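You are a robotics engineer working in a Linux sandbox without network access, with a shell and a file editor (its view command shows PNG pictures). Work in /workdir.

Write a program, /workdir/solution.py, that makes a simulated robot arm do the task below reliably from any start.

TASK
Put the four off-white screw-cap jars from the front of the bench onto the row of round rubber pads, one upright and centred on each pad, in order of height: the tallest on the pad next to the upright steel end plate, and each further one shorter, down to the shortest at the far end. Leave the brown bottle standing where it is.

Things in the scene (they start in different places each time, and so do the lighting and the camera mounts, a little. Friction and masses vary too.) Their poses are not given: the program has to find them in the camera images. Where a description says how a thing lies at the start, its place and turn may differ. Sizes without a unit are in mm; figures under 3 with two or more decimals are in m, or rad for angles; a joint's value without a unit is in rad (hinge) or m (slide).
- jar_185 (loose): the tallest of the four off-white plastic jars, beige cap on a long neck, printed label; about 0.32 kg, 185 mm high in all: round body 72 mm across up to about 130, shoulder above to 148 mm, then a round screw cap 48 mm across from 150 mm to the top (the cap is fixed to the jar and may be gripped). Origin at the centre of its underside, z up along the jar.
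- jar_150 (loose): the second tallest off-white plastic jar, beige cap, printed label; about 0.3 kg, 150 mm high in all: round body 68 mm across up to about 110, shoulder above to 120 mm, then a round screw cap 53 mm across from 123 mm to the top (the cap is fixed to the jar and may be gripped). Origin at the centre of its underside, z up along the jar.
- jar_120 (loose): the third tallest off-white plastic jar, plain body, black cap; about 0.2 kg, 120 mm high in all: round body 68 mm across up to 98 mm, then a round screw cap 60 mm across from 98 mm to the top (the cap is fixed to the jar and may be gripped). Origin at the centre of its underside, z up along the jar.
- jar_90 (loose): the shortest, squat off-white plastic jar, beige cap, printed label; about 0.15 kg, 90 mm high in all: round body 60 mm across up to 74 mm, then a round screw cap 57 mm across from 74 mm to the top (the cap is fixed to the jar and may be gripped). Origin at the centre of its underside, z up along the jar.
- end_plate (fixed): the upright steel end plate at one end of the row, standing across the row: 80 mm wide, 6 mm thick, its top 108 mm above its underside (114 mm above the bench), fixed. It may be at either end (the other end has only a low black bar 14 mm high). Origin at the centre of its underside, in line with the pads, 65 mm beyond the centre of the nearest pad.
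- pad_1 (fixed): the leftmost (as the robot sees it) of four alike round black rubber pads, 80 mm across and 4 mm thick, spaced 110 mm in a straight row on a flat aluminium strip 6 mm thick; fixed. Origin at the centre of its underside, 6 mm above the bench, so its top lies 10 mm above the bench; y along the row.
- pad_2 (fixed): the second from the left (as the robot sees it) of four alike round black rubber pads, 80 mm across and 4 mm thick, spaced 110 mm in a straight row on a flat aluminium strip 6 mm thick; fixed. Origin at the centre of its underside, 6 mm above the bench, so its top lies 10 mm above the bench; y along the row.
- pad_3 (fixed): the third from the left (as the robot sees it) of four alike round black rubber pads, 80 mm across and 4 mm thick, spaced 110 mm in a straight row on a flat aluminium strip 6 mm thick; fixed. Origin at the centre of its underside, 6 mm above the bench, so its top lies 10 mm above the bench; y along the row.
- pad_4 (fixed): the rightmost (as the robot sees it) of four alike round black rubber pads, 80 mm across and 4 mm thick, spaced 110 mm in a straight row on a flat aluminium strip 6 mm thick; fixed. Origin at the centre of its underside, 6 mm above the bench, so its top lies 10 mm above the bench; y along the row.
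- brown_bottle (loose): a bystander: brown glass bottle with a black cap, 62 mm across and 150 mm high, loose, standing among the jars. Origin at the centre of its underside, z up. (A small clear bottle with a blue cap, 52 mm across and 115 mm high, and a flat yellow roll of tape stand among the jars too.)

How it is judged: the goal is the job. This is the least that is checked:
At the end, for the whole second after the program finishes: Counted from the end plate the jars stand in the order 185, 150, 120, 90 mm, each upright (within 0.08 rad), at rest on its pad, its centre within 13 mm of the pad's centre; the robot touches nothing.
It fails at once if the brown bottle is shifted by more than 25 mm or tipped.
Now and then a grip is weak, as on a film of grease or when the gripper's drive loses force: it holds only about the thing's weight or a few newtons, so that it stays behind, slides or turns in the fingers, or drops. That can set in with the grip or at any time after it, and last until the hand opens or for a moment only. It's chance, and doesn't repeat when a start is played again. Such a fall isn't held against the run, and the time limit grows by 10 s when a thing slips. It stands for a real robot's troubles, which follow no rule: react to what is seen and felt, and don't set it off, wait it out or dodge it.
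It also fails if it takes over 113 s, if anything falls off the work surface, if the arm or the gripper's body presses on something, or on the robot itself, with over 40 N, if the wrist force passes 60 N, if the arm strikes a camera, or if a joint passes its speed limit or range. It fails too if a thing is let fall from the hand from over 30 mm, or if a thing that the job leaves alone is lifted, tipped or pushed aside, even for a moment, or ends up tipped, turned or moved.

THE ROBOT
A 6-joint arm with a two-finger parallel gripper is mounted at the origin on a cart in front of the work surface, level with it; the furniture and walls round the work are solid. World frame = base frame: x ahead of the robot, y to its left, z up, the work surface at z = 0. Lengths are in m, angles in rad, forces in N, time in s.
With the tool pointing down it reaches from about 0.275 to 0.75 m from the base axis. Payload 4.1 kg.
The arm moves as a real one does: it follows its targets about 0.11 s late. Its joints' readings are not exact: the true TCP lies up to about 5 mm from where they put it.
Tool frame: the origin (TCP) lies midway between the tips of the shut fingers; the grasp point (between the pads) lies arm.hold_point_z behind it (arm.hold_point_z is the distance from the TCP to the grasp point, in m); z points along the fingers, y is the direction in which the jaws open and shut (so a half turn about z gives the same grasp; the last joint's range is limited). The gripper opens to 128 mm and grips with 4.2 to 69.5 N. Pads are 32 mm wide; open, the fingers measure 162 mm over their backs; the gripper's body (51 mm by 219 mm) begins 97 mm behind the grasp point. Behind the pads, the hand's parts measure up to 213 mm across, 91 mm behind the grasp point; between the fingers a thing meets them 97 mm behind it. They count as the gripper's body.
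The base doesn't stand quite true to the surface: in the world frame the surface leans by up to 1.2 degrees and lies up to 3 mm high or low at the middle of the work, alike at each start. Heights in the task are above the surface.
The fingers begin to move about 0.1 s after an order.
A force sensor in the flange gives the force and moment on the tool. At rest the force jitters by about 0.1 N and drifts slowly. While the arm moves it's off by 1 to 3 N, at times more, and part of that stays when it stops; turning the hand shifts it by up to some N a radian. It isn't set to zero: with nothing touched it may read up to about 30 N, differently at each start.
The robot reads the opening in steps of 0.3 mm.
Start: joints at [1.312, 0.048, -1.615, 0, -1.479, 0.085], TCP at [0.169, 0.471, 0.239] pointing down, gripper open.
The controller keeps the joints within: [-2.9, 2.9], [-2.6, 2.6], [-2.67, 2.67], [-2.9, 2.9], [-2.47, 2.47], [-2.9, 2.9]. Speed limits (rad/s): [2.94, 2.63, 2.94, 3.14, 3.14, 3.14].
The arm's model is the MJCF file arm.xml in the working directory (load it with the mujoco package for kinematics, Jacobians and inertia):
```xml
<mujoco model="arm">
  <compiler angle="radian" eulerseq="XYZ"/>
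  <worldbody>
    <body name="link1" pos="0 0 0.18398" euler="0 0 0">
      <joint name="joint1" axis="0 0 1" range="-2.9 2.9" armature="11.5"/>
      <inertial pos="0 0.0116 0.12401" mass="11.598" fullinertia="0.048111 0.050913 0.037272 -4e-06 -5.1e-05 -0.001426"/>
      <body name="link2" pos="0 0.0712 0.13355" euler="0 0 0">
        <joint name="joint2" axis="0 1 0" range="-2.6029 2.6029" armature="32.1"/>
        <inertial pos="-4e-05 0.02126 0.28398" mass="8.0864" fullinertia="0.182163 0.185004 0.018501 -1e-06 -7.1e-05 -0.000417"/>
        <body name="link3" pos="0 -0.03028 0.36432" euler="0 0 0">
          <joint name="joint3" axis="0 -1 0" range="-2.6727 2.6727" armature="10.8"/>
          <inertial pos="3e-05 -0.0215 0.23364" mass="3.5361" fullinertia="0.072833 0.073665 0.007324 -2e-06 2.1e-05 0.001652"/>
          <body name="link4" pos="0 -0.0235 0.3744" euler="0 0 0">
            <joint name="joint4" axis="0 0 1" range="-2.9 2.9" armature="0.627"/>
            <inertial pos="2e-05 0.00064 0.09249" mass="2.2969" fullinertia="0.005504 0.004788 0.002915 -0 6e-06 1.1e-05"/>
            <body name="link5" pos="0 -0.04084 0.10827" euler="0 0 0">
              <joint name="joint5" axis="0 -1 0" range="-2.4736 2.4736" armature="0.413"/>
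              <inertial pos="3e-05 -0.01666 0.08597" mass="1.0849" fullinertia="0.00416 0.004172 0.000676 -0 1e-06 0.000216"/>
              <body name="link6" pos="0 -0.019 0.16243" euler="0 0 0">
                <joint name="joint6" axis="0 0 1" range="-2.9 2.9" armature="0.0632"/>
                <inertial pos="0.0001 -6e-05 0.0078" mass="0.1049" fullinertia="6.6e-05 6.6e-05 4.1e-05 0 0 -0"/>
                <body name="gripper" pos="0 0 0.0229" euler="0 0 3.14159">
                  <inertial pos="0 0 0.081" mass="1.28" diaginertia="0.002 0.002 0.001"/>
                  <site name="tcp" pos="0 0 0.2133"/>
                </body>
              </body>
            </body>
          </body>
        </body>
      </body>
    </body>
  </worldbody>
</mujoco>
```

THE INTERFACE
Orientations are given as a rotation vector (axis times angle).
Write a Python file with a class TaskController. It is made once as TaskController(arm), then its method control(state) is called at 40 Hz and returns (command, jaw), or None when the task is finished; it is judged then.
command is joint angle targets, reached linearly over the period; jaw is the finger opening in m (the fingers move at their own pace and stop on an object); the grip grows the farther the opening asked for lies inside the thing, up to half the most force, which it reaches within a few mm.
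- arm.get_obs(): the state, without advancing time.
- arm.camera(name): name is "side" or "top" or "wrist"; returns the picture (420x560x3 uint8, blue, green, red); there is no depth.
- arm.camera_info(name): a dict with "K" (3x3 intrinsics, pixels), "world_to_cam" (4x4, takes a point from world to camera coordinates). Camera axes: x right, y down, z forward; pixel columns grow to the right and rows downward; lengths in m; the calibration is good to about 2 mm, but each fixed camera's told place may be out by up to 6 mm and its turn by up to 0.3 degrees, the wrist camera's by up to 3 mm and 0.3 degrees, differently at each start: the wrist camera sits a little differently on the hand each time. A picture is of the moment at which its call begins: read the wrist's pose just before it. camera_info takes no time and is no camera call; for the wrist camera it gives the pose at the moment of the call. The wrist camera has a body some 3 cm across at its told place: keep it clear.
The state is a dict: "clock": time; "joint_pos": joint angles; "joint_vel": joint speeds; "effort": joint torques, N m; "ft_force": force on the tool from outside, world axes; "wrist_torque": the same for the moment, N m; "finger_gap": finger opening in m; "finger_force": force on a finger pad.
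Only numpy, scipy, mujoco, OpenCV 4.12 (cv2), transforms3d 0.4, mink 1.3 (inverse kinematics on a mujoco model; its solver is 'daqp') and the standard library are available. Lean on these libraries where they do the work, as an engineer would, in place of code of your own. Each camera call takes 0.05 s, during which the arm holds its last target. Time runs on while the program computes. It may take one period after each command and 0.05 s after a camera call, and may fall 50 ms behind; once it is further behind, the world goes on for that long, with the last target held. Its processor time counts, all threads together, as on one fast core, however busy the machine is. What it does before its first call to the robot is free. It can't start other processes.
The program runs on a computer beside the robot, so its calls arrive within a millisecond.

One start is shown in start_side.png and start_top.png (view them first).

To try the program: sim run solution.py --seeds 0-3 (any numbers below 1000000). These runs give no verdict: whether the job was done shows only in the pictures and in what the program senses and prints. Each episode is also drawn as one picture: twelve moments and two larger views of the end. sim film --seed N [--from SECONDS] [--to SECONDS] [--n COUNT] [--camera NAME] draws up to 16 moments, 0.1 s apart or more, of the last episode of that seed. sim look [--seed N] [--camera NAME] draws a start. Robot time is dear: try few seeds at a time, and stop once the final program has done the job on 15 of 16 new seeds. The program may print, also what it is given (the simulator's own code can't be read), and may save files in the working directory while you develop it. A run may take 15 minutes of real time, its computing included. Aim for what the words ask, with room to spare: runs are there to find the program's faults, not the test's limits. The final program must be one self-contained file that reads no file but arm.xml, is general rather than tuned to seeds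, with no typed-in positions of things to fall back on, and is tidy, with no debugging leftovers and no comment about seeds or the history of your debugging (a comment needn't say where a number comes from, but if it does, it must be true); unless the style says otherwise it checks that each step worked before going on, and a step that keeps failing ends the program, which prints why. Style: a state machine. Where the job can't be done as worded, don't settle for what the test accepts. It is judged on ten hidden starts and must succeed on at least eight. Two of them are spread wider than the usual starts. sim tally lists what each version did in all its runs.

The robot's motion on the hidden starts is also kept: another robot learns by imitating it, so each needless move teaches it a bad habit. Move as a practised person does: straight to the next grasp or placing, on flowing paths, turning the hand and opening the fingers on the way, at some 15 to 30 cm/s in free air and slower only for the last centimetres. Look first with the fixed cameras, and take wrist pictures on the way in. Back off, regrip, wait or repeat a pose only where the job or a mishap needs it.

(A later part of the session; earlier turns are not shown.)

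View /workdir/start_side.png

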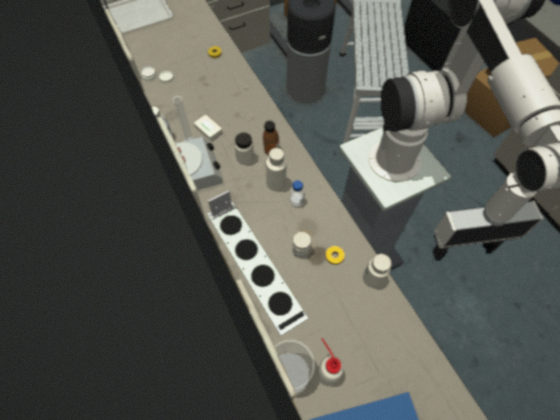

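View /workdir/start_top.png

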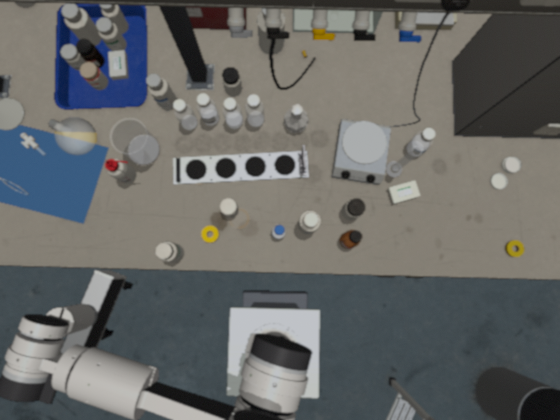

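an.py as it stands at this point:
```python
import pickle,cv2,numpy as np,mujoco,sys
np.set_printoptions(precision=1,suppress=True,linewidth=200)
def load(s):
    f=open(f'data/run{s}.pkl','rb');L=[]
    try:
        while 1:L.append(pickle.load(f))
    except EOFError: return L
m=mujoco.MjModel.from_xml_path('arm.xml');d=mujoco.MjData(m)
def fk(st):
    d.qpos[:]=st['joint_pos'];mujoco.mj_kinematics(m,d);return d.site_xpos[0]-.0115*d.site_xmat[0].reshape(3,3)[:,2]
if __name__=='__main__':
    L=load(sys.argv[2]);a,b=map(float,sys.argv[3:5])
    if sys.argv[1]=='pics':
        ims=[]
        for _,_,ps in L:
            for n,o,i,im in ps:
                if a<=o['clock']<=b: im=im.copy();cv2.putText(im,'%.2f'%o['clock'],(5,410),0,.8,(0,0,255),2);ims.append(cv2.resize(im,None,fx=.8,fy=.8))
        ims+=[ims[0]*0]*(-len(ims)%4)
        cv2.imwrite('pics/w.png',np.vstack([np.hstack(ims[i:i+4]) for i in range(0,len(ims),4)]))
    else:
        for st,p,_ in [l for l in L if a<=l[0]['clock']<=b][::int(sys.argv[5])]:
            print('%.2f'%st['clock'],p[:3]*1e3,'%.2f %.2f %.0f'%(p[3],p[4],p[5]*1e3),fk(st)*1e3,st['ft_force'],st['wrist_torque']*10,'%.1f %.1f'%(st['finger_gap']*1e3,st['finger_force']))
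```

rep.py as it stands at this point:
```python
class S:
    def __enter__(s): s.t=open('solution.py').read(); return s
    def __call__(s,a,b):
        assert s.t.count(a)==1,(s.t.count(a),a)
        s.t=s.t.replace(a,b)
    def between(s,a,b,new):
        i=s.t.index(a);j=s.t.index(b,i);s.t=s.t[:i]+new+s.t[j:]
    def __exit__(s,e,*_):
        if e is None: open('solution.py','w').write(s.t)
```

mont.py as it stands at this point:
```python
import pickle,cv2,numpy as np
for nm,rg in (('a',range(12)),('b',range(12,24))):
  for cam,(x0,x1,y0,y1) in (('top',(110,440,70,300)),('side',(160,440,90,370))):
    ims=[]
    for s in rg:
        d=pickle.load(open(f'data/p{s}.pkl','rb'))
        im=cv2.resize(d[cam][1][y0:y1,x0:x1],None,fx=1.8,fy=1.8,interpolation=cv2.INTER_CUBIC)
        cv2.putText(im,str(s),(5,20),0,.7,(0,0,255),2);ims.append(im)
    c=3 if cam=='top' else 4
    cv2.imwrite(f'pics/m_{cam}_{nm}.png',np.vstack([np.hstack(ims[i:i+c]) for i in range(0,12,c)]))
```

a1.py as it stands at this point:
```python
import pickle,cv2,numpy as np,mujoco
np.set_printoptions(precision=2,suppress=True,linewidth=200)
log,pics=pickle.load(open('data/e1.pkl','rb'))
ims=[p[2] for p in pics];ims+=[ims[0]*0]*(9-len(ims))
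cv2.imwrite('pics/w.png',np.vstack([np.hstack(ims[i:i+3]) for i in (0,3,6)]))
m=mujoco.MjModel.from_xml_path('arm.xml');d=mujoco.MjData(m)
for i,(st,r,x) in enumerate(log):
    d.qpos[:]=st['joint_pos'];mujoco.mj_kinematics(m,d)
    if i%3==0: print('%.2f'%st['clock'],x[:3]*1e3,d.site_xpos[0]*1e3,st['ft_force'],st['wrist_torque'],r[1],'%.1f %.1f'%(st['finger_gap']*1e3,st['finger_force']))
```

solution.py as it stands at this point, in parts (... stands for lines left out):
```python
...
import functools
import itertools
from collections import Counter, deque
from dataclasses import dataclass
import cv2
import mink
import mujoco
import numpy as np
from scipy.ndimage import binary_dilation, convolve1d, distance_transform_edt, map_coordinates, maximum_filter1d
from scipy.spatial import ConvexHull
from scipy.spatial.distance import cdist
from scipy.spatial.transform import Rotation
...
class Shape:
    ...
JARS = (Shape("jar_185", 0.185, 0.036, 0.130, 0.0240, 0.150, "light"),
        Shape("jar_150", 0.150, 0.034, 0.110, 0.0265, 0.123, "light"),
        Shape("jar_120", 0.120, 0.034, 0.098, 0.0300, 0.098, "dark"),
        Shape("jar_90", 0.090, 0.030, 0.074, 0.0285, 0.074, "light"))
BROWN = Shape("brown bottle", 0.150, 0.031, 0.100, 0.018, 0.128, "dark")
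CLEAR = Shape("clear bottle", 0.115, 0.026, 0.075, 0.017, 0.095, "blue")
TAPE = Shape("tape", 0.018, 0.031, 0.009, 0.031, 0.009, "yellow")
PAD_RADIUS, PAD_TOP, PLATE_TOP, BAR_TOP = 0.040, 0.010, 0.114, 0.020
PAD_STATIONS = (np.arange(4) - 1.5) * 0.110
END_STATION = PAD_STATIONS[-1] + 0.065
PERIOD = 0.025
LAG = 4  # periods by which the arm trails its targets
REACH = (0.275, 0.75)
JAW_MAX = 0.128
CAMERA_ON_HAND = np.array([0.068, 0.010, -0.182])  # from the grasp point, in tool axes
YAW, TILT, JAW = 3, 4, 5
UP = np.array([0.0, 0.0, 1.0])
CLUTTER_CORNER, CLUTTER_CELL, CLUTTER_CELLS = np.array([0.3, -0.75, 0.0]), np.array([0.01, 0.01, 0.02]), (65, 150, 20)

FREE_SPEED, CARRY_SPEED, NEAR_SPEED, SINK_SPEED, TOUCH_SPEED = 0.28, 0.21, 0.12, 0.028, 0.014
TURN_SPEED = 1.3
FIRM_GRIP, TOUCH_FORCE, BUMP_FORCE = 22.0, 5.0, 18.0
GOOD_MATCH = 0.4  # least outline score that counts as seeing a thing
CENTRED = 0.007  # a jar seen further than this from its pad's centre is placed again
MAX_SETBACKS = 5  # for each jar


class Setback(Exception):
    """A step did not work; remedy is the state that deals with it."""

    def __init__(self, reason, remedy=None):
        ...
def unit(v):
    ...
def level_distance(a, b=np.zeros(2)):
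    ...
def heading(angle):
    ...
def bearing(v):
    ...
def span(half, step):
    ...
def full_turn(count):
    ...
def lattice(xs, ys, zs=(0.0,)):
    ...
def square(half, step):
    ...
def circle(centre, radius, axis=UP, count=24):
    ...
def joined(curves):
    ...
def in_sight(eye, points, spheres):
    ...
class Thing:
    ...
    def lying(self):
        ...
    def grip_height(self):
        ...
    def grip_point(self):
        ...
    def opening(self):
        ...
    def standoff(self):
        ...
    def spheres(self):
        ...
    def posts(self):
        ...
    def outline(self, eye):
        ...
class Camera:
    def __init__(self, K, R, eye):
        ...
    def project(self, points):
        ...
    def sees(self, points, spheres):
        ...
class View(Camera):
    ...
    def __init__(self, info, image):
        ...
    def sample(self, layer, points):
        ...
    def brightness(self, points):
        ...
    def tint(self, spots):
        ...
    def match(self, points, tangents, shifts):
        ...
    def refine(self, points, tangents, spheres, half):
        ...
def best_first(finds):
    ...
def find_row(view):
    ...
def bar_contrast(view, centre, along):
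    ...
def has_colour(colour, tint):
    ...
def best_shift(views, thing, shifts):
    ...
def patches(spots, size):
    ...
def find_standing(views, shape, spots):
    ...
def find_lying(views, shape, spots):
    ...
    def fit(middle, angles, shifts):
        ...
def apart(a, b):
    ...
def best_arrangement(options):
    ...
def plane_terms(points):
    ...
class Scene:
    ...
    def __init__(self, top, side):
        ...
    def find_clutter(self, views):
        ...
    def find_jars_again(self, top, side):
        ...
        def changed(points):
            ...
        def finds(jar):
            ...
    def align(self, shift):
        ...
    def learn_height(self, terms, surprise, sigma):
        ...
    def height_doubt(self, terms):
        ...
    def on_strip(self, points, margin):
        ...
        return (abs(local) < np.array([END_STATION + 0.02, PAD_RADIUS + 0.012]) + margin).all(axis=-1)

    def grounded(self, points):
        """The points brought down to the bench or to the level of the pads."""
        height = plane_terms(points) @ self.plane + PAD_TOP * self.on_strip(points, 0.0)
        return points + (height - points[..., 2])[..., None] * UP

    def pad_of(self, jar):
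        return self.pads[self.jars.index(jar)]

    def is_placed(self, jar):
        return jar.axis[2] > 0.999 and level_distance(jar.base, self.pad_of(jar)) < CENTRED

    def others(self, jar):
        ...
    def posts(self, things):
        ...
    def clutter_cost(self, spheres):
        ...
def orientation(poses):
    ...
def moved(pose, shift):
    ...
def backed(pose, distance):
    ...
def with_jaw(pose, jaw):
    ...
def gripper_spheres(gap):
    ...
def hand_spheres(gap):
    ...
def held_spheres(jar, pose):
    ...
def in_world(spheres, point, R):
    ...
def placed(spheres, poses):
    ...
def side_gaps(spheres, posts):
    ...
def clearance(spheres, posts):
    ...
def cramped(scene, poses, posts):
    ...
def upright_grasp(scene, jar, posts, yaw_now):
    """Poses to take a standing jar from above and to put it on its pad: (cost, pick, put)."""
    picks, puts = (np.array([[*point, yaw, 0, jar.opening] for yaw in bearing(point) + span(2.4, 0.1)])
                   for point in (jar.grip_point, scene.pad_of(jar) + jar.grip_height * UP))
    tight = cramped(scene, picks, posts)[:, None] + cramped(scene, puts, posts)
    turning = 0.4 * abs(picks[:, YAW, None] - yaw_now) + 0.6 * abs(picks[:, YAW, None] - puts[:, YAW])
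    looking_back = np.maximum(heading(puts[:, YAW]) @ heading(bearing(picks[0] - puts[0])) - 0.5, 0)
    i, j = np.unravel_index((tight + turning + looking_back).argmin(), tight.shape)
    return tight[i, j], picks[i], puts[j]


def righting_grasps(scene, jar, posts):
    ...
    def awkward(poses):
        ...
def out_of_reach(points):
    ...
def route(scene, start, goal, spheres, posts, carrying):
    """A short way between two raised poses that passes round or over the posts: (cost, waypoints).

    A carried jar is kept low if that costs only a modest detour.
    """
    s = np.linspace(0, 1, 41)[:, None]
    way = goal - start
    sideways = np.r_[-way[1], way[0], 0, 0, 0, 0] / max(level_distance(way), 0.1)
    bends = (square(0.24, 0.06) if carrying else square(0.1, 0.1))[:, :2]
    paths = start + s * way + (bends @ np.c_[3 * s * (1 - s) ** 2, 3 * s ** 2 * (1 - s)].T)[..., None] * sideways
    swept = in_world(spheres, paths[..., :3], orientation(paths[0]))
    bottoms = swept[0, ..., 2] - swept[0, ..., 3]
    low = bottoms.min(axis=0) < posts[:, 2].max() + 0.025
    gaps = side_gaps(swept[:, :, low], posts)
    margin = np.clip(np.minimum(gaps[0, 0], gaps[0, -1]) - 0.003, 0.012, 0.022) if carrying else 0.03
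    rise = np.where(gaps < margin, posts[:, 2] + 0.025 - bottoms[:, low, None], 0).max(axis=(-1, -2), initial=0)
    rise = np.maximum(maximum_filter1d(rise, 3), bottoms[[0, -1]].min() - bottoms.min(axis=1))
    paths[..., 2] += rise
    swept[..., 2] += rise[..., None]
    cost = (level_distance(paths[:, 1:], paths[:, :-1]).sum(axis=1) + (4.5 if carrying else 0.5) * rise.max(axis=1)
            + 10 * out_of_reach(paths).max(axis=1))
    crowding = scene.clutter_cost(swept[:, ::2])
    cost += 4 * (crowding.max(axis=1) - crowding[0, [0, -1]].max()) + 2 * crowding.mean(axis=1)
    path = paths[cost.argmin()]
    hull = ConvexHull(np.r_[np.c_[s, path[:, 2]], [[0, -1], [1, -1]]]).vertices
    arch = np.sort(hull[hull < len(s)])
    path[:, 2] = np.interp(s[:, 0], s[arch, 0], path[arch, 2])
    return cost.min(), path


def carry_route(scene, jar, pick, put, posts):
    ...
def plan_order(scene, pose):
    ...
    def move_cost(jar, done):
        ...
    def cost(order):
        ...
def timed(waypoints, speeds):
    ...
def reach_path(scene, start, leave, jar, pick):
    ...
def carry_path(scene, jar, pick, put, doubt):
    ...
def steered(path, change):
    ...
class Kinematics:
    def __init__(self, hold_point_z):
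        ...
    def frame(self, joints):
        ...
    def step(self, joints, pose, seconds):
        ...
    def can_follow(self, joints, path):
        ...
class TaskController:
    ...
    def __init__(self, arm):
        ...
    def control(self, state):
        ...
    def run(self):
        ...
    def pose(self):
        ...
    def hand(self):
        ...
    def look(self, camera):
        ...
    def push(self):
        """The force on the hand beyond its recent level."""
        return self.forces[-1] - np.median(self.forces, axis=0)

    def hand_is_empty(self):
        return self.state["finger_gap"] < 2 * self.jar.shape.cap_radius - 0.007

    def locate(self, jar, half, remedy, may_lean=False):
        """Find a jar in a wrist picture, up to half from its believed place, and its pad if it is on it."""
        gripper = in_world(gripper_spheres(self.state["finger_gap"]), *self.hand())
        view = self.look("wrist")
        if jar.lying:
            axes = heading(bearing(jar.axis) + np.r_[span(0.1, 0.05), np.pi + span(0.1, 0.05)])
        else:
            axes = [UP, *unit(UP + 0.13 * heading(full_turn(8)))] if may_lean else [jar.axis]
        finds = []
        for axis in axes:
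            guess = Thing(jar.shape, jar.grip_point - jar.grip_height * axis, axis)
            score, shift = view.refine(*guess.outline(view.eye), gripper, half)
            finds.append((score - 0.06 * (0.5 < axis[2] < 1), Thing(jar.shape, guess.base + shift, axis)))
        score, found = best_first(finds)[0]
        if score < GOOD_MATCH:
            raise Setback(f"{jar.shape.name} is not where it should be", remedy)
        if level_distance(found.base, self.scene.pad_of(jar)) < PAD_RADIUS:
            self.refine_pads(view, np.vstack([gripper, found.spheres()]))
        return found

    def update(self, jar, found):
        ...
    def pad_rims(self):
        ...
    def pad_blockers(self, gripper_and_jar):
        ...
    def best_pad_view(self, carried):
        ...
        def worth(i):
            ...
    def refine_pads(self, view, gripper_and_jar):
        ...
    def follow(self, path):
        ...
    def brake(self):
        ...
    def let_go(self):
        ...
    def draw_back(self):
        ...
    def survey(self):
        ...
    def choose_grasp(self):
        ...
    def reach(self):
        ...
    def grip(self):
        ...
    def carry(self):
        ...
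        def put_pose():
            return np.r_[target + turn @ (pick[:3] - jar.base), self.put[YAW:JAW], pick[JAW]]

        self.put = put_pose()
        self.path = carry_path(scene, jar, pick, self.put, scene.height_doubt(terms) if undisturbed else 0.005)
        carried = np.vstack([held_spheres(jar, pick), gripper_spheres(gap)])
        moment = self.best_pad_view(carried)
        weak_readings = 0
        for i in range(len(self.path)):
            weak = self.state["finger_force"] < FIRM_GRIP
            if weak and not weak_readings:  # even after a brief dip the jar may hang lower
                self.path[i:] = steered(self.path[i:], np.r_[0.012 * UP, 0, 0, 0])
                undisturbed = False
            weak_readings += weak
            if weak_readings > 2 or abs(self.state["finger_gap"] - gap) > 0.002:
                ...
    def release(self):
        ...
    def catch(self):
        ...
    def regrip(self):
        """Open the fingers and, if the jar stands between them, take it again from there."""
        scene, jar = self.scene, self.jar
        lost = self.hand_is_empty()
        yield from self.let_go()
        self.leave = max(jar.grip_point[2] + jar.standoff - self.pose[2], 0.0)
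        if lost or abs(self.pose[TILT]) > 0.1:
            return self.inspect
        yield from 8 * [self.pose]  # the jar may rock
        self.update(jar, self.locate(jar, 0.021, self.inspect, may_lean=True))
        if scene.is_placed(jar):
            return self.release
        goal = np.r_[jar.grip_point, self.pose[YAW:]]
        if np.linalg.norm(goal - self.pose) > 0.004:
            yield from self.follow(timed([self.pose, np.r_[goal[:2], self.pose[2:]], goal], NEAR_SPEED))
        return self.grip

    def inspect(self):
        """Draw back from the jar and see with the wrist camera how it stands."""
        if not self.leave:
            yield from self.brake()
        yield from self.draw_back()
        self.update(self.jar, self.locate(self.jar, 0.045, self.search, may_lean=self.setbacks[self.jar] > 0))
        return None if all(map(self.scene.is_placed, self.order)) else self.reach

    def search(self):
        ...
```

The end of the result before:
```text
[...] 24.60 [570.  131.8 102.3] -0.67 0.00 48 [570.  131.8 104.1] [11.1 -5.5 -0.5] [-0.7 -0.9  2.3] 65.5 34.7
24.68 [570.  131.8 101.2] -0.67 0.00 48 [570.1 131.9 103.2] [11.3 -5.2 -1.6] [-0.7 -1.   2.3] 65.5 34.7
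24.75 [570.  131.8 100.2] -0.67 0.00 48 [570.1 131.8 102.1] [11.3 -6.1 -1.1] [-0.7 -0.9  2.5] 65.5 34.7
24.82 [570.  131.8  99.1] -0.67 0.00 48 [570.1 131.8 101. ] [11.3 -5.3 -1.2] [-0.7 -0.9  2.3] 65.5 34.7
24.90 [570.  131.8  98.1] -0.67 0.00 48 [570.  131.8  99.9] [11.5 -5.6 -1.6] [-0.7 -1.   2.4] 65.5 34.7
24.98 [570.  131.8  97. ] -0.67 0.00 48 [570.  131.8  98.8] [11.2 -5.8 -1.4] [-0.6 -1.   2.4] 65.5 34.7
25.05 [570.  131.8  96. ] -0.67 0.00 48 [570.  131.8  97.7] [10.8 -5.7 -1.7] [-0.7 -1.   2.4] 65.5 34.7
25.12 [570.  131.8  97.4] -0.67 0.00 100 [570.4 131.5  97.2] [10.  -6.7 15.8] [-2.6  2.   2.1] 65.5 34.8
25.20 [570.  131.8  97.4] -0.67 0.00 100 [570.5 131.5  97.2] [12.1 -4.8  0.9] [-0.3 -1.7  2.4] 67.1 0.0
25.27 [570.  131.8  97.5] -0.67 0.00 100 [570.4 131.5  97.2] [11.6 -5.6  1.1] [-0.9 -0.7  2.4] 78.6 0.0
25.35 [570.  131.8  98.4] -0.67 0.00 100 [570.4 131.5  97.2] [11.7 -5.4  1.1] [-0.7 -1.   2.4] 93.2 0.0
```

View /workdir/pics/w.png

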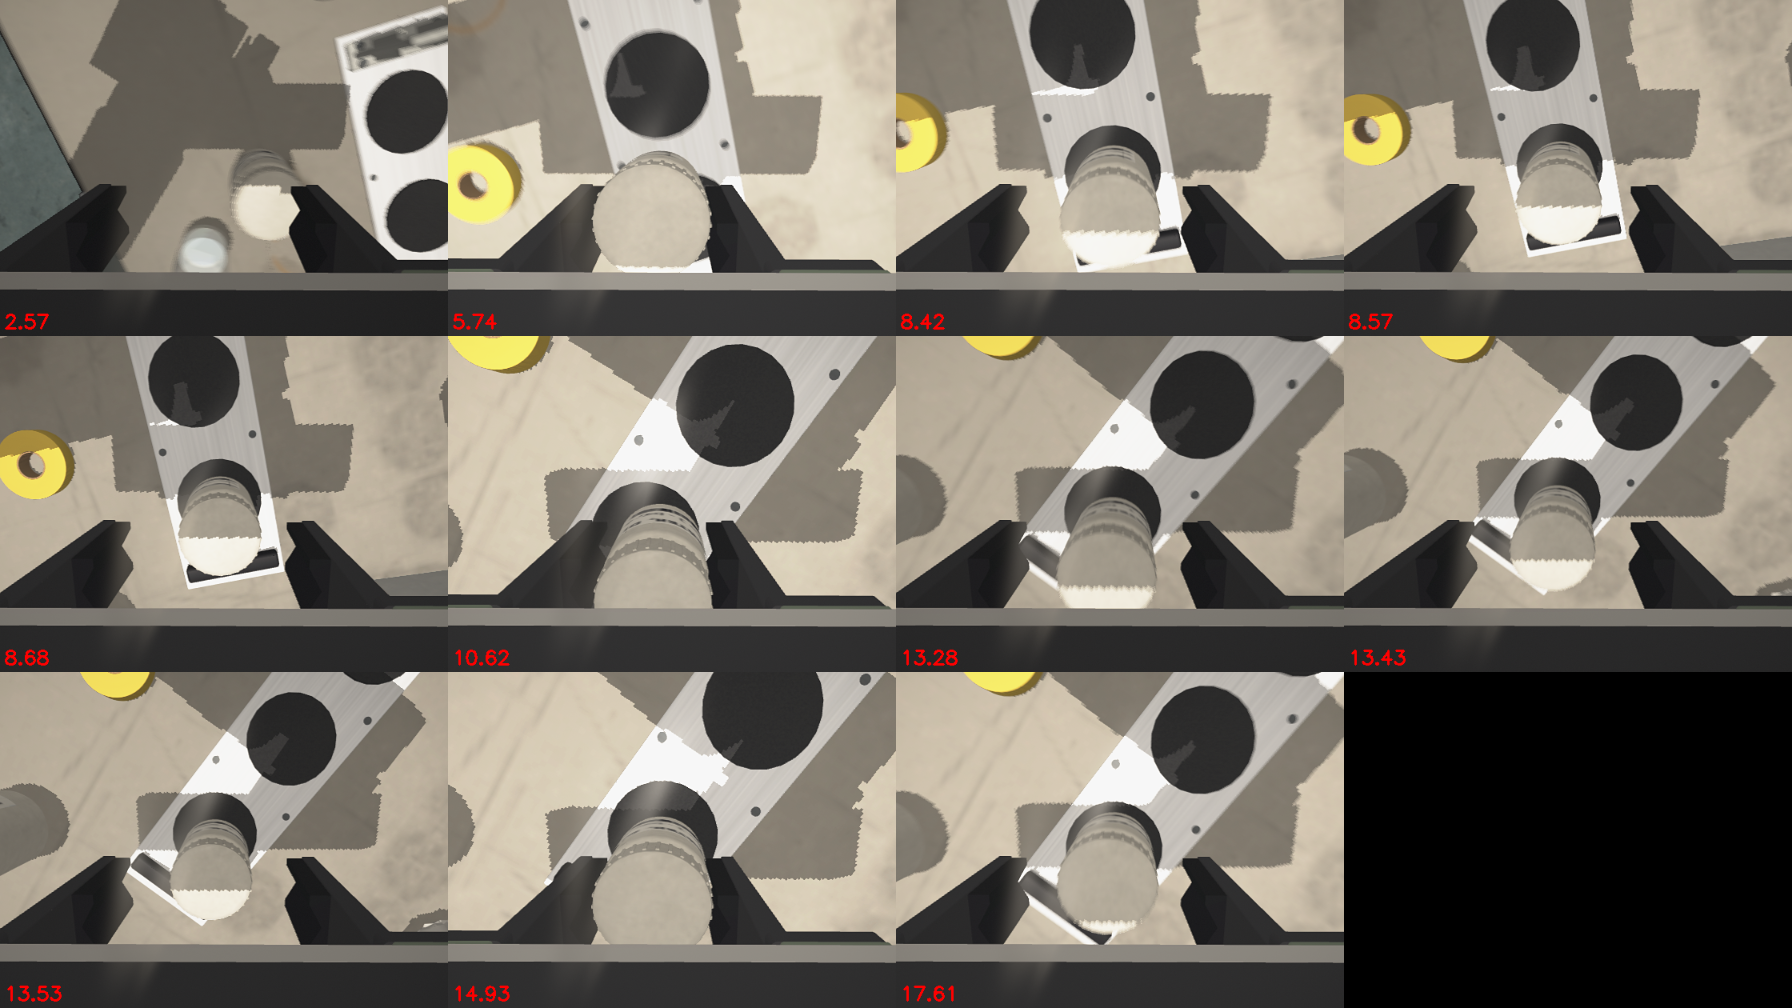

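```bash
cd /workdir; export OMP_NUM_THREADS=1; cat > t8.py <<'E'
from an import *
import glob
for s in sys.argv[1:]:
    L=load(s);out=[];cur=[]
    for st,p,_ in L:
        if p[5]<.05 and (cur or st['finger_force']>33): cur.append((st['finger_force'],st['finger_gap']))
        elif cur: c=np.array(cur);out.append('%.1f(%d) g%.1f'%(c[:,0].min(),(c[:,0]<33).sum(),np.ptp(c[2:,1])*1e3));cur=[]
    print(s,out)
E
python t8.py 1 2 3 4 6 7 8 9 11 14 19 20 22 23
cat > t9.py <<'E'
from solution import *
import pickle
np.set_printoptions(precision=2,suppress=True,linewidth=200)
ims=[];xs,ys=np.arange(.85,.25,-.0025),np.arange(.6,-.55,-.0025)
for s in range(24):
    d=pickle.load(open(f'data/p{s}.pkl','rb'));top=View(*d['top']);sc=Scene(top,View(*d['side']))
    im=top.sample(d['top'][1],lattice(xs,ys).reshape(len(xs),len(ys),3)).copy();P=lambda p:(int((.6-p[1])/.0025),int((.85-p[0])/.0025))
    pose=np.array([.169,.471,.25,1.227,0,.128])
    for n,j in enumerate(plan_order(sc,pose)):
        posts=sc.posts(sc.others(j));t,pick,put=upright_grasp(sc,j,posts,pose[YAW]);q=carry_path(sc,j,pick,put,.002)
        for p in q: h=p[2]-q[0,2];cv2.circle(im,P(p),1,(0,255,0) if h<.07 else (0,255,255) if h<.11 else (0,0,255),-1)
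        for p in(pick,put): y=orientation(p)[:,1]*.06;cv2.line(im,P(p[:3]-y),P(p[:3]+y),(255,0,0))
        cv2.putText(im,'%d:%s'%(n,j.shape.name[4:]),P(pick-.03),0,.4,(0,0,0));j.base=sc.pad_of(j).copy();pose=put
    cv2.putText(im,str(s),(5,230),0,.6,(0,255,0),2);ims.append(im)
cv2.imwrite('pics/w.png',np.vstack([np.hstack(ims[i:i+4]) for i in range(0,24,4)]))
E
python t9.py
```

View /workdir/pics/w.png

```text
1 ['34.7(0) g0.0', '34.7(0) g0.0', '34.7(0) g0.0', '34.7(0) g0.0']
2 ['34.7(0) g0.0', '34.7(0) g0.0', '34.7(0) g0.0', '34.6(0) g0.0']
3 ['34.7(0) g0.0', '34.6(0) g0.0', '34.7(0) g0.0', '34.5(0) g0.0']
4 ['34.7(0) g0.0', '34.7(0) g0.0', '34.7(0) g0.0', '34.6(0) g0.0']
6 ['34.7(0) g0.0', '34.7(0) g0.0', '34.5(0) g0.0', '34.7(0) g0.0']
7 ['34.7(0) g0.3', '34.7(0) g0.0', '34.7(0) g0.0', '34.7(0) g0.0']
8 ['34.7(0) g0.0', '34.7(0) g0.0', '34.7(0) g0.0', '34.7(0) g0.0']
9 ['34.7(0) g0.0', '34.7(0) g0.0', '34.7(0) g0.0', '34.6(0) g0.0']
11 ['34.7(0) g0.0', '34.5(0) g0.0', '19.9(4) g0.3', '34.7(0) g0.0', '34.7(0) g0.0']
14 ['34.7(0) g0.0', '34.7(0) g0.0', '34.7(0) g0.0', '34.7(0) g0.0']
19 ['31.5(154) g0.3', '34.7(0) g0.0', '34.7(0) g0.0', '34.7(0) g0.0', '34.7(0) g0.0', '34.6(0) g0.0']
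20 ['34.7(0) g0.0', '34.7(0) g0.0', '20.5(2) g0.5', '34.7(0) g0.0']
22 ['34.7(0) g0.0', '34.7(0) g0.0', '34.6(0) g0.0', '34.7(0) g0.0']
23 ['34.7(0) g0.3', '34.6(0) g0.0', '34.7(0) g0.0', '34.7(0) g0.0']
```

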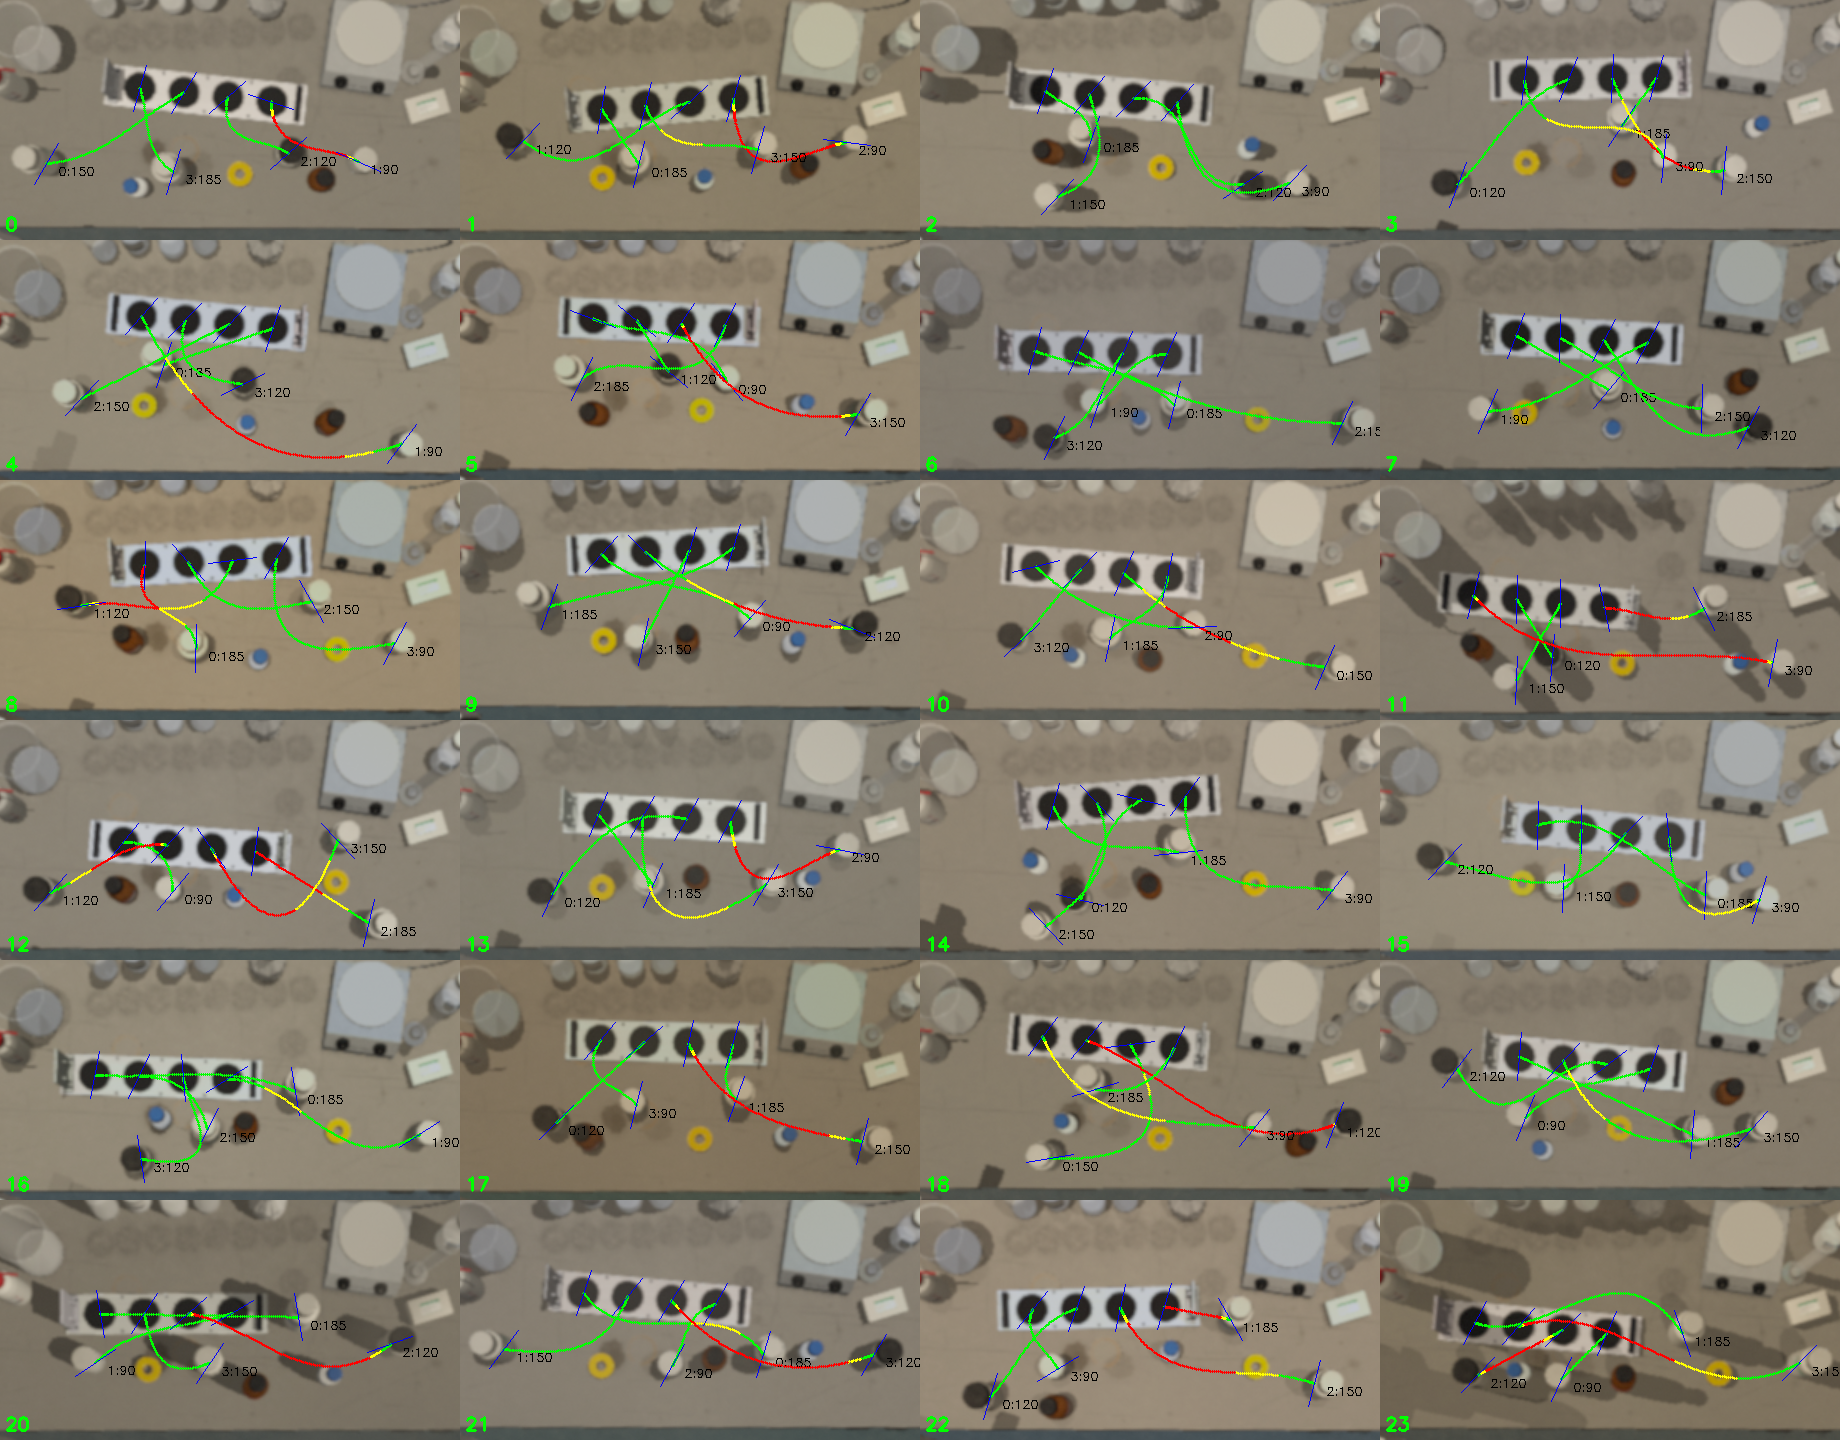

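```bash
cd /workdir; export OMP_NUM_THREADS=1; python - <<'E'
from rep import S
with S() as r:
    r("FIRM_GRIP, TOUCH_FORCE, BUMP_FORCE = 22.0, 5.0, 18.0\n","FIRM_GRIP = 0.95 * 69.5 / 2  # a sound grip gives half the gripper's most force\nTOUCH_FORCE, BUMP_FORCE = 5.0, 18.0\n")
    r("weak_readings > 2","weak_readings > 4")
    r("CENTRED = 0.007","CENTRED = 0.008")
    r("np.clip(np.minimum(gaps[0, 0], gaps[0, -1]) - 0.003, 0.012, 0.022)","np.clip(0.6 * np.minimum(gaps[0, 0], gaps[0, -1]), 0.012, 0.022)")
    r("heading(puts[:, YAW]) @ heading(bearing(picks[0] - puts[0])) - 0.5, 0)","heading(puts[:, YAW]) @ back / max(level_distance(back), 0.1) - 0.5, 0)")
    r("    looking_back = ","    back = jar.base - scene.pad_of(jar)\n    looking_back = ")
    r("    def locate(self, jar, half, remedy, may_lean=False):","    def locate(self, jar, half, remedy):")
    r('''        else:
            axes = [UP, *unit(UP + 0.13 * heading(full_turn(8)))] if may_lean else [jar.axis]
''','''        else:
            axes = self.scene.stances(jar) if self.setbacks[jar] else [UP]
''')
    r("finds.append((score - 0.06 * (0.5 < axis[2] < 1), Thing(","finds.append((score, Thing(")
    r(", may_lean=True)",")")
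    r(", may_lean=self.setbacks[self.jar] > 0)",")")
    r("    def pad_of(self, jar):",'''    def stances(self, jar):
        """The axes a standing jar may have: upright, or leaning off the edge of a pad or the strip."""
        away = jar.base - self.pads[level_distance(self.pads, jar.base).argmin()]
        if level_distance(away) < PAD_RADIUS - 0.01 or not self.on_strip(jar.base, jar.shape.radius + 0.01):
            return [UP]
        return [UP, *unit(UP + 0.13 * heading(bearing(away) + span(0.5, 0.5)))]

    def pad_of(self, jar):''')
t=open('wrap.txt').read().replace(",may_lean=False","").replace(",may_lean","");open('wrap.txt','w').write(t)
E
python t7.py | head -6; sed -n '/^# -* state machine/,$p' solution.py; awk 'length>120{print FILENAME": "FNR": "length}' solution.py
```

```text
real 96 {'hot': (27, 0), 'cyl': (56, 0), 'box': (40, 0), 'wash': (33, 0), 'beak': (69, 0), 'back': (52, 0), 'reach': (24, 0), 'carry': (17, 0)} high 0.28 turn 0.66 time 6.78
all 672 {'hot': (15, 0), 'cyl': (50, 0), 'box': (35, 0), 'wash': (0, 2), 'beak': (17, 0), 'back': (21, 0), 'reach': (18, 0), 'carry': (16, 0)} high 0.23 turn 0.59 time 6.77
18.5 jar_120 wash 0 0.14 [0.55 0.48 0.08 1.31] [0.57 0.09 0.09 0.55]
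16.1 jar_120 wash 5 0.06 [0.55 0.46 0.08 3.1 ] [0.65 0.07 0.09 0.91]
0.1 jar_90 hot 15 0.03 [ 0.55 -0.25  0.06 -0.93] [ 0.61 -0.06  0.07 -0.89]
20.5 jar_185 carry 16 0.14 [ 0.48 -0.29  0.11  0.65] [0.59 0.05 0.12 1.28]
# ---------------------------------------------------------------- state machine

class TaskController:
    """Each state is a generator that yields one hand pose a period and returns the next state.

    survey -> (reach -> grip -> carry -> release) for each jar -> inspect -> end
    After a setback: catch (the grip failed), regrip, inspect (wrist camera) or search (fixed cameras).
    """

    def __init__(self, arm):
        self.arm = arm
        self.kinematics = Kinematics(arm.hold_point_z)
        self.state = self.joints = self.home = self.scene = self.order = None
        self.trail = deque(maxlen=12)  # the latest poses asked for
        self.forces = deque(maxlen=20)
        self.jar = None  # the jar being dealt with
        self.put = None  # the pose in which it is to be let go
        self.path = None  # the way there
        self.leave = 0.0  # how far the open hand must draw back to be clear of it
        self.setbacks = Counter()
        self.machine = self.run()

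    def control(self, state):
        self.state = state
        self.forces.append(np.array(state["ft_force"]))
        pose = next(self.machine, None)
        if pose is None:
            return None
        self.trail.append(pose)
        self.joints = self.kinematics.step(self.joints, pose, PERIOD)
        return self.joints, float(pose[JAW])

    def run(self):
        self.joints = np.array(self.state["joint_pos"])
        point, R = self.hand()
        self.home = np.r_[point, bearing(R[:, 0]), 0, JAW_MAX]
        self.trail.extend(self.trail.maxlen * [self.home])
        state, reason = self.survey, None
        while state:
            if self.setbacks[self.jar] > MAX_SETBACKS and state != self.catch:
                print(f"Giving up after repeated setbacks: {reason}.")
                yield from self.brake()
                return
            try:
                state = yield from state()
            except Setback as setback:
                print(f"{self.state['clock']:.1f} s, {state.__name__}: {setback}")
                self.setbacks[self.jar] += 1
                state, reason = setback.remedy or state, str(setback)
        print("Every jar was seen standing centred on its pad.")

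    # Senses

    @property
    def pose(self):
        return self.trail[-1]

    def hand(self):
        return self.kinematics.frame(self.state["joint_pos"])

    def look(self, camera):
        return View(self.arm.camera_info(camera), self.arm.camera(camera))

    def push(self):
        """The force on the hand beyond its recent level."""
        return self.forces[-1] - np.median(self.forces, axis=0)

    def hand_is_empty(self):
        return self.state["finger_gap"] < 2 * self.jar.shape.cap_radius - 0.007

    def locate(self, jar, half, remedy):
        """Find a jar in a wrist picture, up to half from its believed place, and its pad if it is on it."""
        gripper = in_world(gripper_spheres(self.state["finger_gap"]), *self.hand())
        view = self.look("wrist")
        if jar.lying:
            axes = heading(bearing(jar.axis) + np.r_[span(0.1, 0.05), np.pi + span(0.1, 0.05)])
        else:
            axes = self.scene.stances(jar) if self.setbacks[jar] else [UP]
        finds = []
        for axis in axes:
            guess = Thing(jar.shape, jar.grip_point - jar.grip_height * axis, axis)
            score, shift = view.refine(*guess.outline(view.eye), gripper, half)
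            finds.append((score, Thing(jar.shape, guess.base + shift, axis)))
        score, found = best_first(finds)[0]
        if score < GOOD_MATCH:
            raise Setback(f"{jar.shape.name} is not where it should be", remedy)
        if level_distance(found.base, self.scene.pad_of(jar)) < PAD_RADIUS:
            self.refine_pads(view, np.vstack([gripper, found.spheres()]))
        return found

    def update(self, jar, found):
        rest = self.scene.grounded(found.grip_point if found.lying else found.base)[2] + jar.shape.radius * found.lying
        jar.base, jar.axis = np.r_[found.base[:2], rest], found.axis

    def pad_rims(self):
        pad = self.scene.pad_of(self.jar)
        return joined(circle(p, PAD_RADIUS, count=48) for p in self.scene.pads if level_distance(p, pad) < 0.15)

    def pad_blockers(self, gripper_and_jar):
        others = [thing.spheres() for thing in self.scene.others(self.jar)]
        return np.vstack([gripper_and_jar, *others]) + [0, 0, 0, 0.005]

    def best_pad_view(self, carried):
        """The moment of the carry at which the wrist camera sees most of the pads."""
        info, rims = self.arm.camera_info("wrist"), self.pad_rims()[0]
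        mount = (np.array(info["world_to_cam"])[:3, :3] @ self.hand()[1]).T
        to_go = level_distance(self.path, self.put)

        def worth(i):
            pose = self.path[max(i - LAG, 0)]
            R = orientation(pose)
            camera = Camera(np.array(info["K"]), R @ mount, pose[:3] + R @ CAMERA_ON_HAND)
            return camera.sees(rims, self.pad_blockers(placed(carried, pose))).sum() - 100 * to_go[i]

        return max(np.flatnonzero((to_go > 0.02) & (to_go < 0.2))[::3], key=worth, default=0)

    def refine_pads(self, view, gripper_and_jar):
        score, shift = view.refine(*self.pad_rims(), self.pad_blockers(gripper_and_jar), 0.018)
        if score > 0.7:
            self.scene.pads[:, :2] += shift[:2]
            self.scene.learn_height(plane_terms(self.scene.pad_of(self.jar)), shift[2], 0.003)

    # Pieces of motion

    def follow(self, path):
        """Move the empty hand; on a bump, go back the way it came."""
        for pose in path:
            if np.linalg.norm(self.push()) > BUMP_FORCE:
                yield from list(self.trail)[-LAG::-1] + [self.trail[0]]
                raise Setback("the hand bumped into something", self.search)
            yield pose

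    def brake(self):
        step = with_jaw(self.pose - self.trail[-2], 0)
        for share in (0.75, 0.5, 0.25, 0):
            yield self.pose + share * step

    def let_go(self):
        """Stop pressing down and open the fingers."""
        pose = np.r_[self.pose[:2], self.hand()[0][2], self.pose[YAW:JAW], self.jar.opening]
        for _ in range(40):
            yield pose
            if self.state["finger_gap"] > 2 * self.jar.shape.radius + 0.008:
                self.forces = deque([self.forces[-1]], self.forces.maxlen)
                return
        raise Setback("the fingers do not open")

    def draw_back(self):
        if self.leave:
            yield from timed([self.pose, backed(self.pose, self.leave)], FREE_SPEED)
            self.leave = 0.0

    # States

    def survey(self):
        """Find everything with the fixed cameras and choose the order of work."""
        yield self.pose
        self.scene = Scene(self.look("top"), self.look("side"))
        self.order = plan_order(self.scene, self.pose)
        return self.reach

    def choose_grasp(self):
        """The first unfinished jar that can be taken, with its pick and put poses."""
        scene = self.scene
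        for jar in sorted(self.order, key=lambda jar: jar is not self.jar):
            if scene.is_placed(jar):
                continue
            posts = scene.posts(scene.others(jar))
            if not jar.lying:
                return jar, *upright_grasp(scene, jar, posts, self.pose[YAW])[1:]
            for pick, put in righting_grasps(scene, jar, posts):
                paths = reach_path(scene, self.pose, self.leave, jar, pick), carry_path(scene, jar, pick, put, 0)
                if self.kinematics.can_follow(self.joints, np.vstack(paths)):
                    return jar, pick, put
        raise Setback("a fallen jar lies where the hand has no room to stand it up", self.search)

    def reach(self):
        """Go to the next jar. On the way out check the last one; on the way in look at the next."""
        scene, last = self.scene, self.jar
        jar, pick, self.put = self.choose_grasp()
        path = reach_path(scene, self.pose, self.leave, jar, pick)
        if self.leave:
            clear = np.argmax(np.linalg.norm(path[:, :3] - self.pose[:3], axis=1) > self.leave - 0.02)
            yield from self.follow(path[:clear])
            self.leave, path = 0.0, path[clear:]
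            self.update(last, self.locate(last, 0.018, self.inspect))
            if not scene.is_placed(last):
                raise Setback(f"{last.shape.name} is off the centre of its pad", self.inspect)
        self.jar = jar
        near = np.argmax(np.linalg.norm(path[:, :3] - backed(pick, jar.standoff - 0.012)[:3], axis=1) < 0.022)
        yield from self.follow(path[:near])
        found = self.locate(jar, 0.027, self.search)
        if found.axis @ jar.axis < 0:
            raise Setback(f"{jar.shape.name} lies the other way round", self.inspect)
        turn = np.cross(jar.axis, found.axis)[2]
        scene.align(found.base - jar.base)
        if not self.setbacks[jar]:
            scene.learn_height(plane_terms(jar.base), found.base[2] - jar.base[2], 0.006)
        self.update(jar, found)
        yield from self.follow(steered(path[near:-LAG], np.r_[jar.grip_point - pick[:3], turn, 0, 0]))
        return self.grip

    def grip(self):
        """Close the fingers until they hold the jar's body firmly."""
        shape = self.jar.shape
        pose = with_jaw(self.pose, 2 * shape.cap_radius - 0.012)
        gaps = deque(maxlen=3)
        for _ in range(30):
            yield pose
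            gaps.append(self.state["finger_gap"])
            on_body = abs(gaps[0] - 2 * shape.radius) < 0.005 and np.ptp(gaps) < 0.0004
            if on_body and self.state["finger_force"] > FIRM_GRIP:
                return self.carry
        raise Setback(f"no firm grip on {shape.name}", self.regrip)

    def carry(self):
        """Take the jar to its place, looking at the pads on the way, and lower it until it touches."""
        scene, jar, pick, gap = self.scene, self.jar, self.pose, self.state["finger_gap"]
        pad = scene.pad_of(jar)
        if not jar.lying:
            jar.base, jar.axis = np.r_[pick[:2], jar.base[2]], UP
        target = pad if level_distance(self.put, pad) < PAD_RADIUS else scene.grounded(self.put[:3])
        turn = orientation(self.put) @ orientation(pick).T
        terms = plane_terms(target) - plane_terms(jar.base)
        undisturbed = not (self.setbacks[jar] or jar.lying)

        def put_pose():
            return np.r_[target + turn @ (pick[:3] - jar.base), self.put[YAW:JAW], pick[JAW]]

        self.put = put_pose()
        self.path = carry_path(scene, jar, pick, self.put, scene.height_doubt(terms) if undisturbed else 0.005)
        carried = np.vstack([held_spheres(jar, pick), gripper_spheres(gap)])
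        moment = self.best_pad_view(carried)
        weak_readings = 0
        for i in range(len(self.path)):
            weak = self.state["finger_force"] < FIRM_GRIP
            if weak and not weak_readings:  # even after a brief dip the jar may hang lower
                self.path[i:] = steered(self.path[i:], np.r_[0.012 * UP, 0, 0, 0])
                undisturbed = False
            weak_readings += weak
            if weak_readings > 4 or abs(self.state["finger_gap"] - gap) > 0.002:
                raise Setback(f"the grip on {jar.shape.name} is failing", self.catch)
            if i > self.forces.maxlen:
                if level_distance(self.pose, self.put) < 0.003 and self.push()[2] > TOUCH_FORCE:
                    break
                if np.linalg.norm(self.push()) > BUMP_FORCE:
                    raise Setback(f"{jar.shape.name} bumped into something", self.catch)
            if i == moment:
                self.refine_pads(self.look("wrist"), in_world(carried, *self.hand()))
                self.path[i:] = steered(self.path[i:], put_pose() - self.put)
                self.put = put_pose()
            yield self.path[i]
        else:
            raise Setback(f"{jar.shape.name} was not felt to touch down", self.regrip)
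        surprise = self.hand()[0][2] - self.put[2]
        if undisturbed and abs(surprise) < 0.003 + 3 * scene.height_doubt(terms):
            scene.learn_height(terms, surprise, 0.0012)
        self.leave = jar.standoff
        jar.base, jar.axis = target.copy(), UP
        return self.release

    def release(self):
        yield from self.let_go()
        more = self.scene.is_placed(self.jar) and not all(map(self.scene.is_placed, self.order))
        return self.reach if more else self.inspect

    def catch(self):
        """Set the jar down at the free place nearest to where the grip failed; one that lay goes back there."""
        scene, jar, point = self.scene, self.jar, self.hand()[0]
        above = jar.shape.radius if jar.lying else jar.grip_height
        rests = np.c_[scene.grounded(self.path[:, :3]) + above * UP, self.path[:, YAW:]]
        foot = (0, 0, above - jar.shape.radius, jar.shape.radius)
        room = clearance(placed(np.vstack([foot, hand_spheres(jar.opening)]), rests), scene.posts(scene.others(jar)))
        there = 0 if jar.lying else np.argmin(np.linalg.norm(self.path[:, :3] - point, axis=1) + (room < 0.004))
        yield from self.brake()
        here = np.argmin(np.linalg.norm(self.path - self.pose, axis=1))
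        way = self.path[np.linspace(here, there, abs(there - here) + 1).round().astype(int)]
        if level_distance(way[-1], self.pose) > 0.003:
            way[:, 2] = np.maximum(way[:, 2], self.pose[2])
            for pose in timed([self.pose, *way], CARRY_SPEED):
                if self.hand_is_empty():
                    yield from self.brake()
                    break
                yield pose
        speed = 0.0
        while self.pose[2] > rests[there, 2] - 0.003 and self.push()[2] < TOUCH_FORCE and not self.hand_is_empty():
            on_body = self.state["finger_gap"] > 2 * jar.shape.radius - 0.003
            may_hang = 0.04 if on_body and not jar.lying else jar.shape.height - jar.grip_height + 0.02
            speed = np.clip(3 * (self.pose[2] - rests[there, 2] - may_hang), 0.02, min(speed + 0.03, CARRY_SPEED))
            yield moved(self.pose, -speed * PERIOD * UP)
        self.update(jar, Thing(jar.shape, point if self.hand_is_empty() else self.pose[:3] - jar.grip_height * jar.axis, jar.axis))
        return self.regrip

    def regrip(self):
        """Open the fingers and, if the jar stands between them, take it again from there."""
        scene, jar = self.scene, self.jar
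        lost = self.hand_is_empty()
        yield from self.let_go()
        self.leave = max(jar.grip_point[2] + jar.standoff - self.pose[2], 0.0)
        if lost or abs(self.pose[TILT]) > 0.1:
            return self.inspect
        yield from 8 * [self.pose]  # the jar may rock
        self.update(jar, self.locate(jar, 0.021, self.inspect))
        if scene.is_placed(jar):
            return self.release
        goal = np.r_[jar.grip_point, self.pose[YAW:]]
        if np.linalg.norm(goal - self.pose) > 0.004:
            yield from self.follow(timed([self.pose, np.r_[goal[:2], self.pose[2:]], goal], NEAR_SPEED))
        return self.grip

    def inspect(self):
        """Draw back from the jar and see with the wrist camera how it stands."""
        if not self.leave:
            yield from self.brake()
        yield from self.draw_back()
        self.update(self.jar, self.locate(self.jar, 0.045, self.search))
        return None if all(map(self.scene.is_placed, self.order)) else self.reach

    def search(self):
        """Clear the fixed cameras' view and look for jars that have moved or fallen over."""
        scene = self.scene
        yield from self.brake()
        yield from self.draw_back()
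        start = np.r_[self.pose[:2], max(self.pose[2], self.home[2]), self.pose[YAW:]]
        way = route(scene, start, self.home, hand_spheres(JAW_MAX), scene.posts(scene.things), False)[1]
        yield from timed([self.pose, *way], FREE_SPEED)
        scene.find_jars_again(self.look("top"), self.look("side"))
        return None if all(map(scene.is_placed, self.order)) else self.reach
solution.py: 366: 127
solution.py: 381: 121
solution.py: 403: 121
solution.py: 635: 125
solution.py: 1000: 131
```

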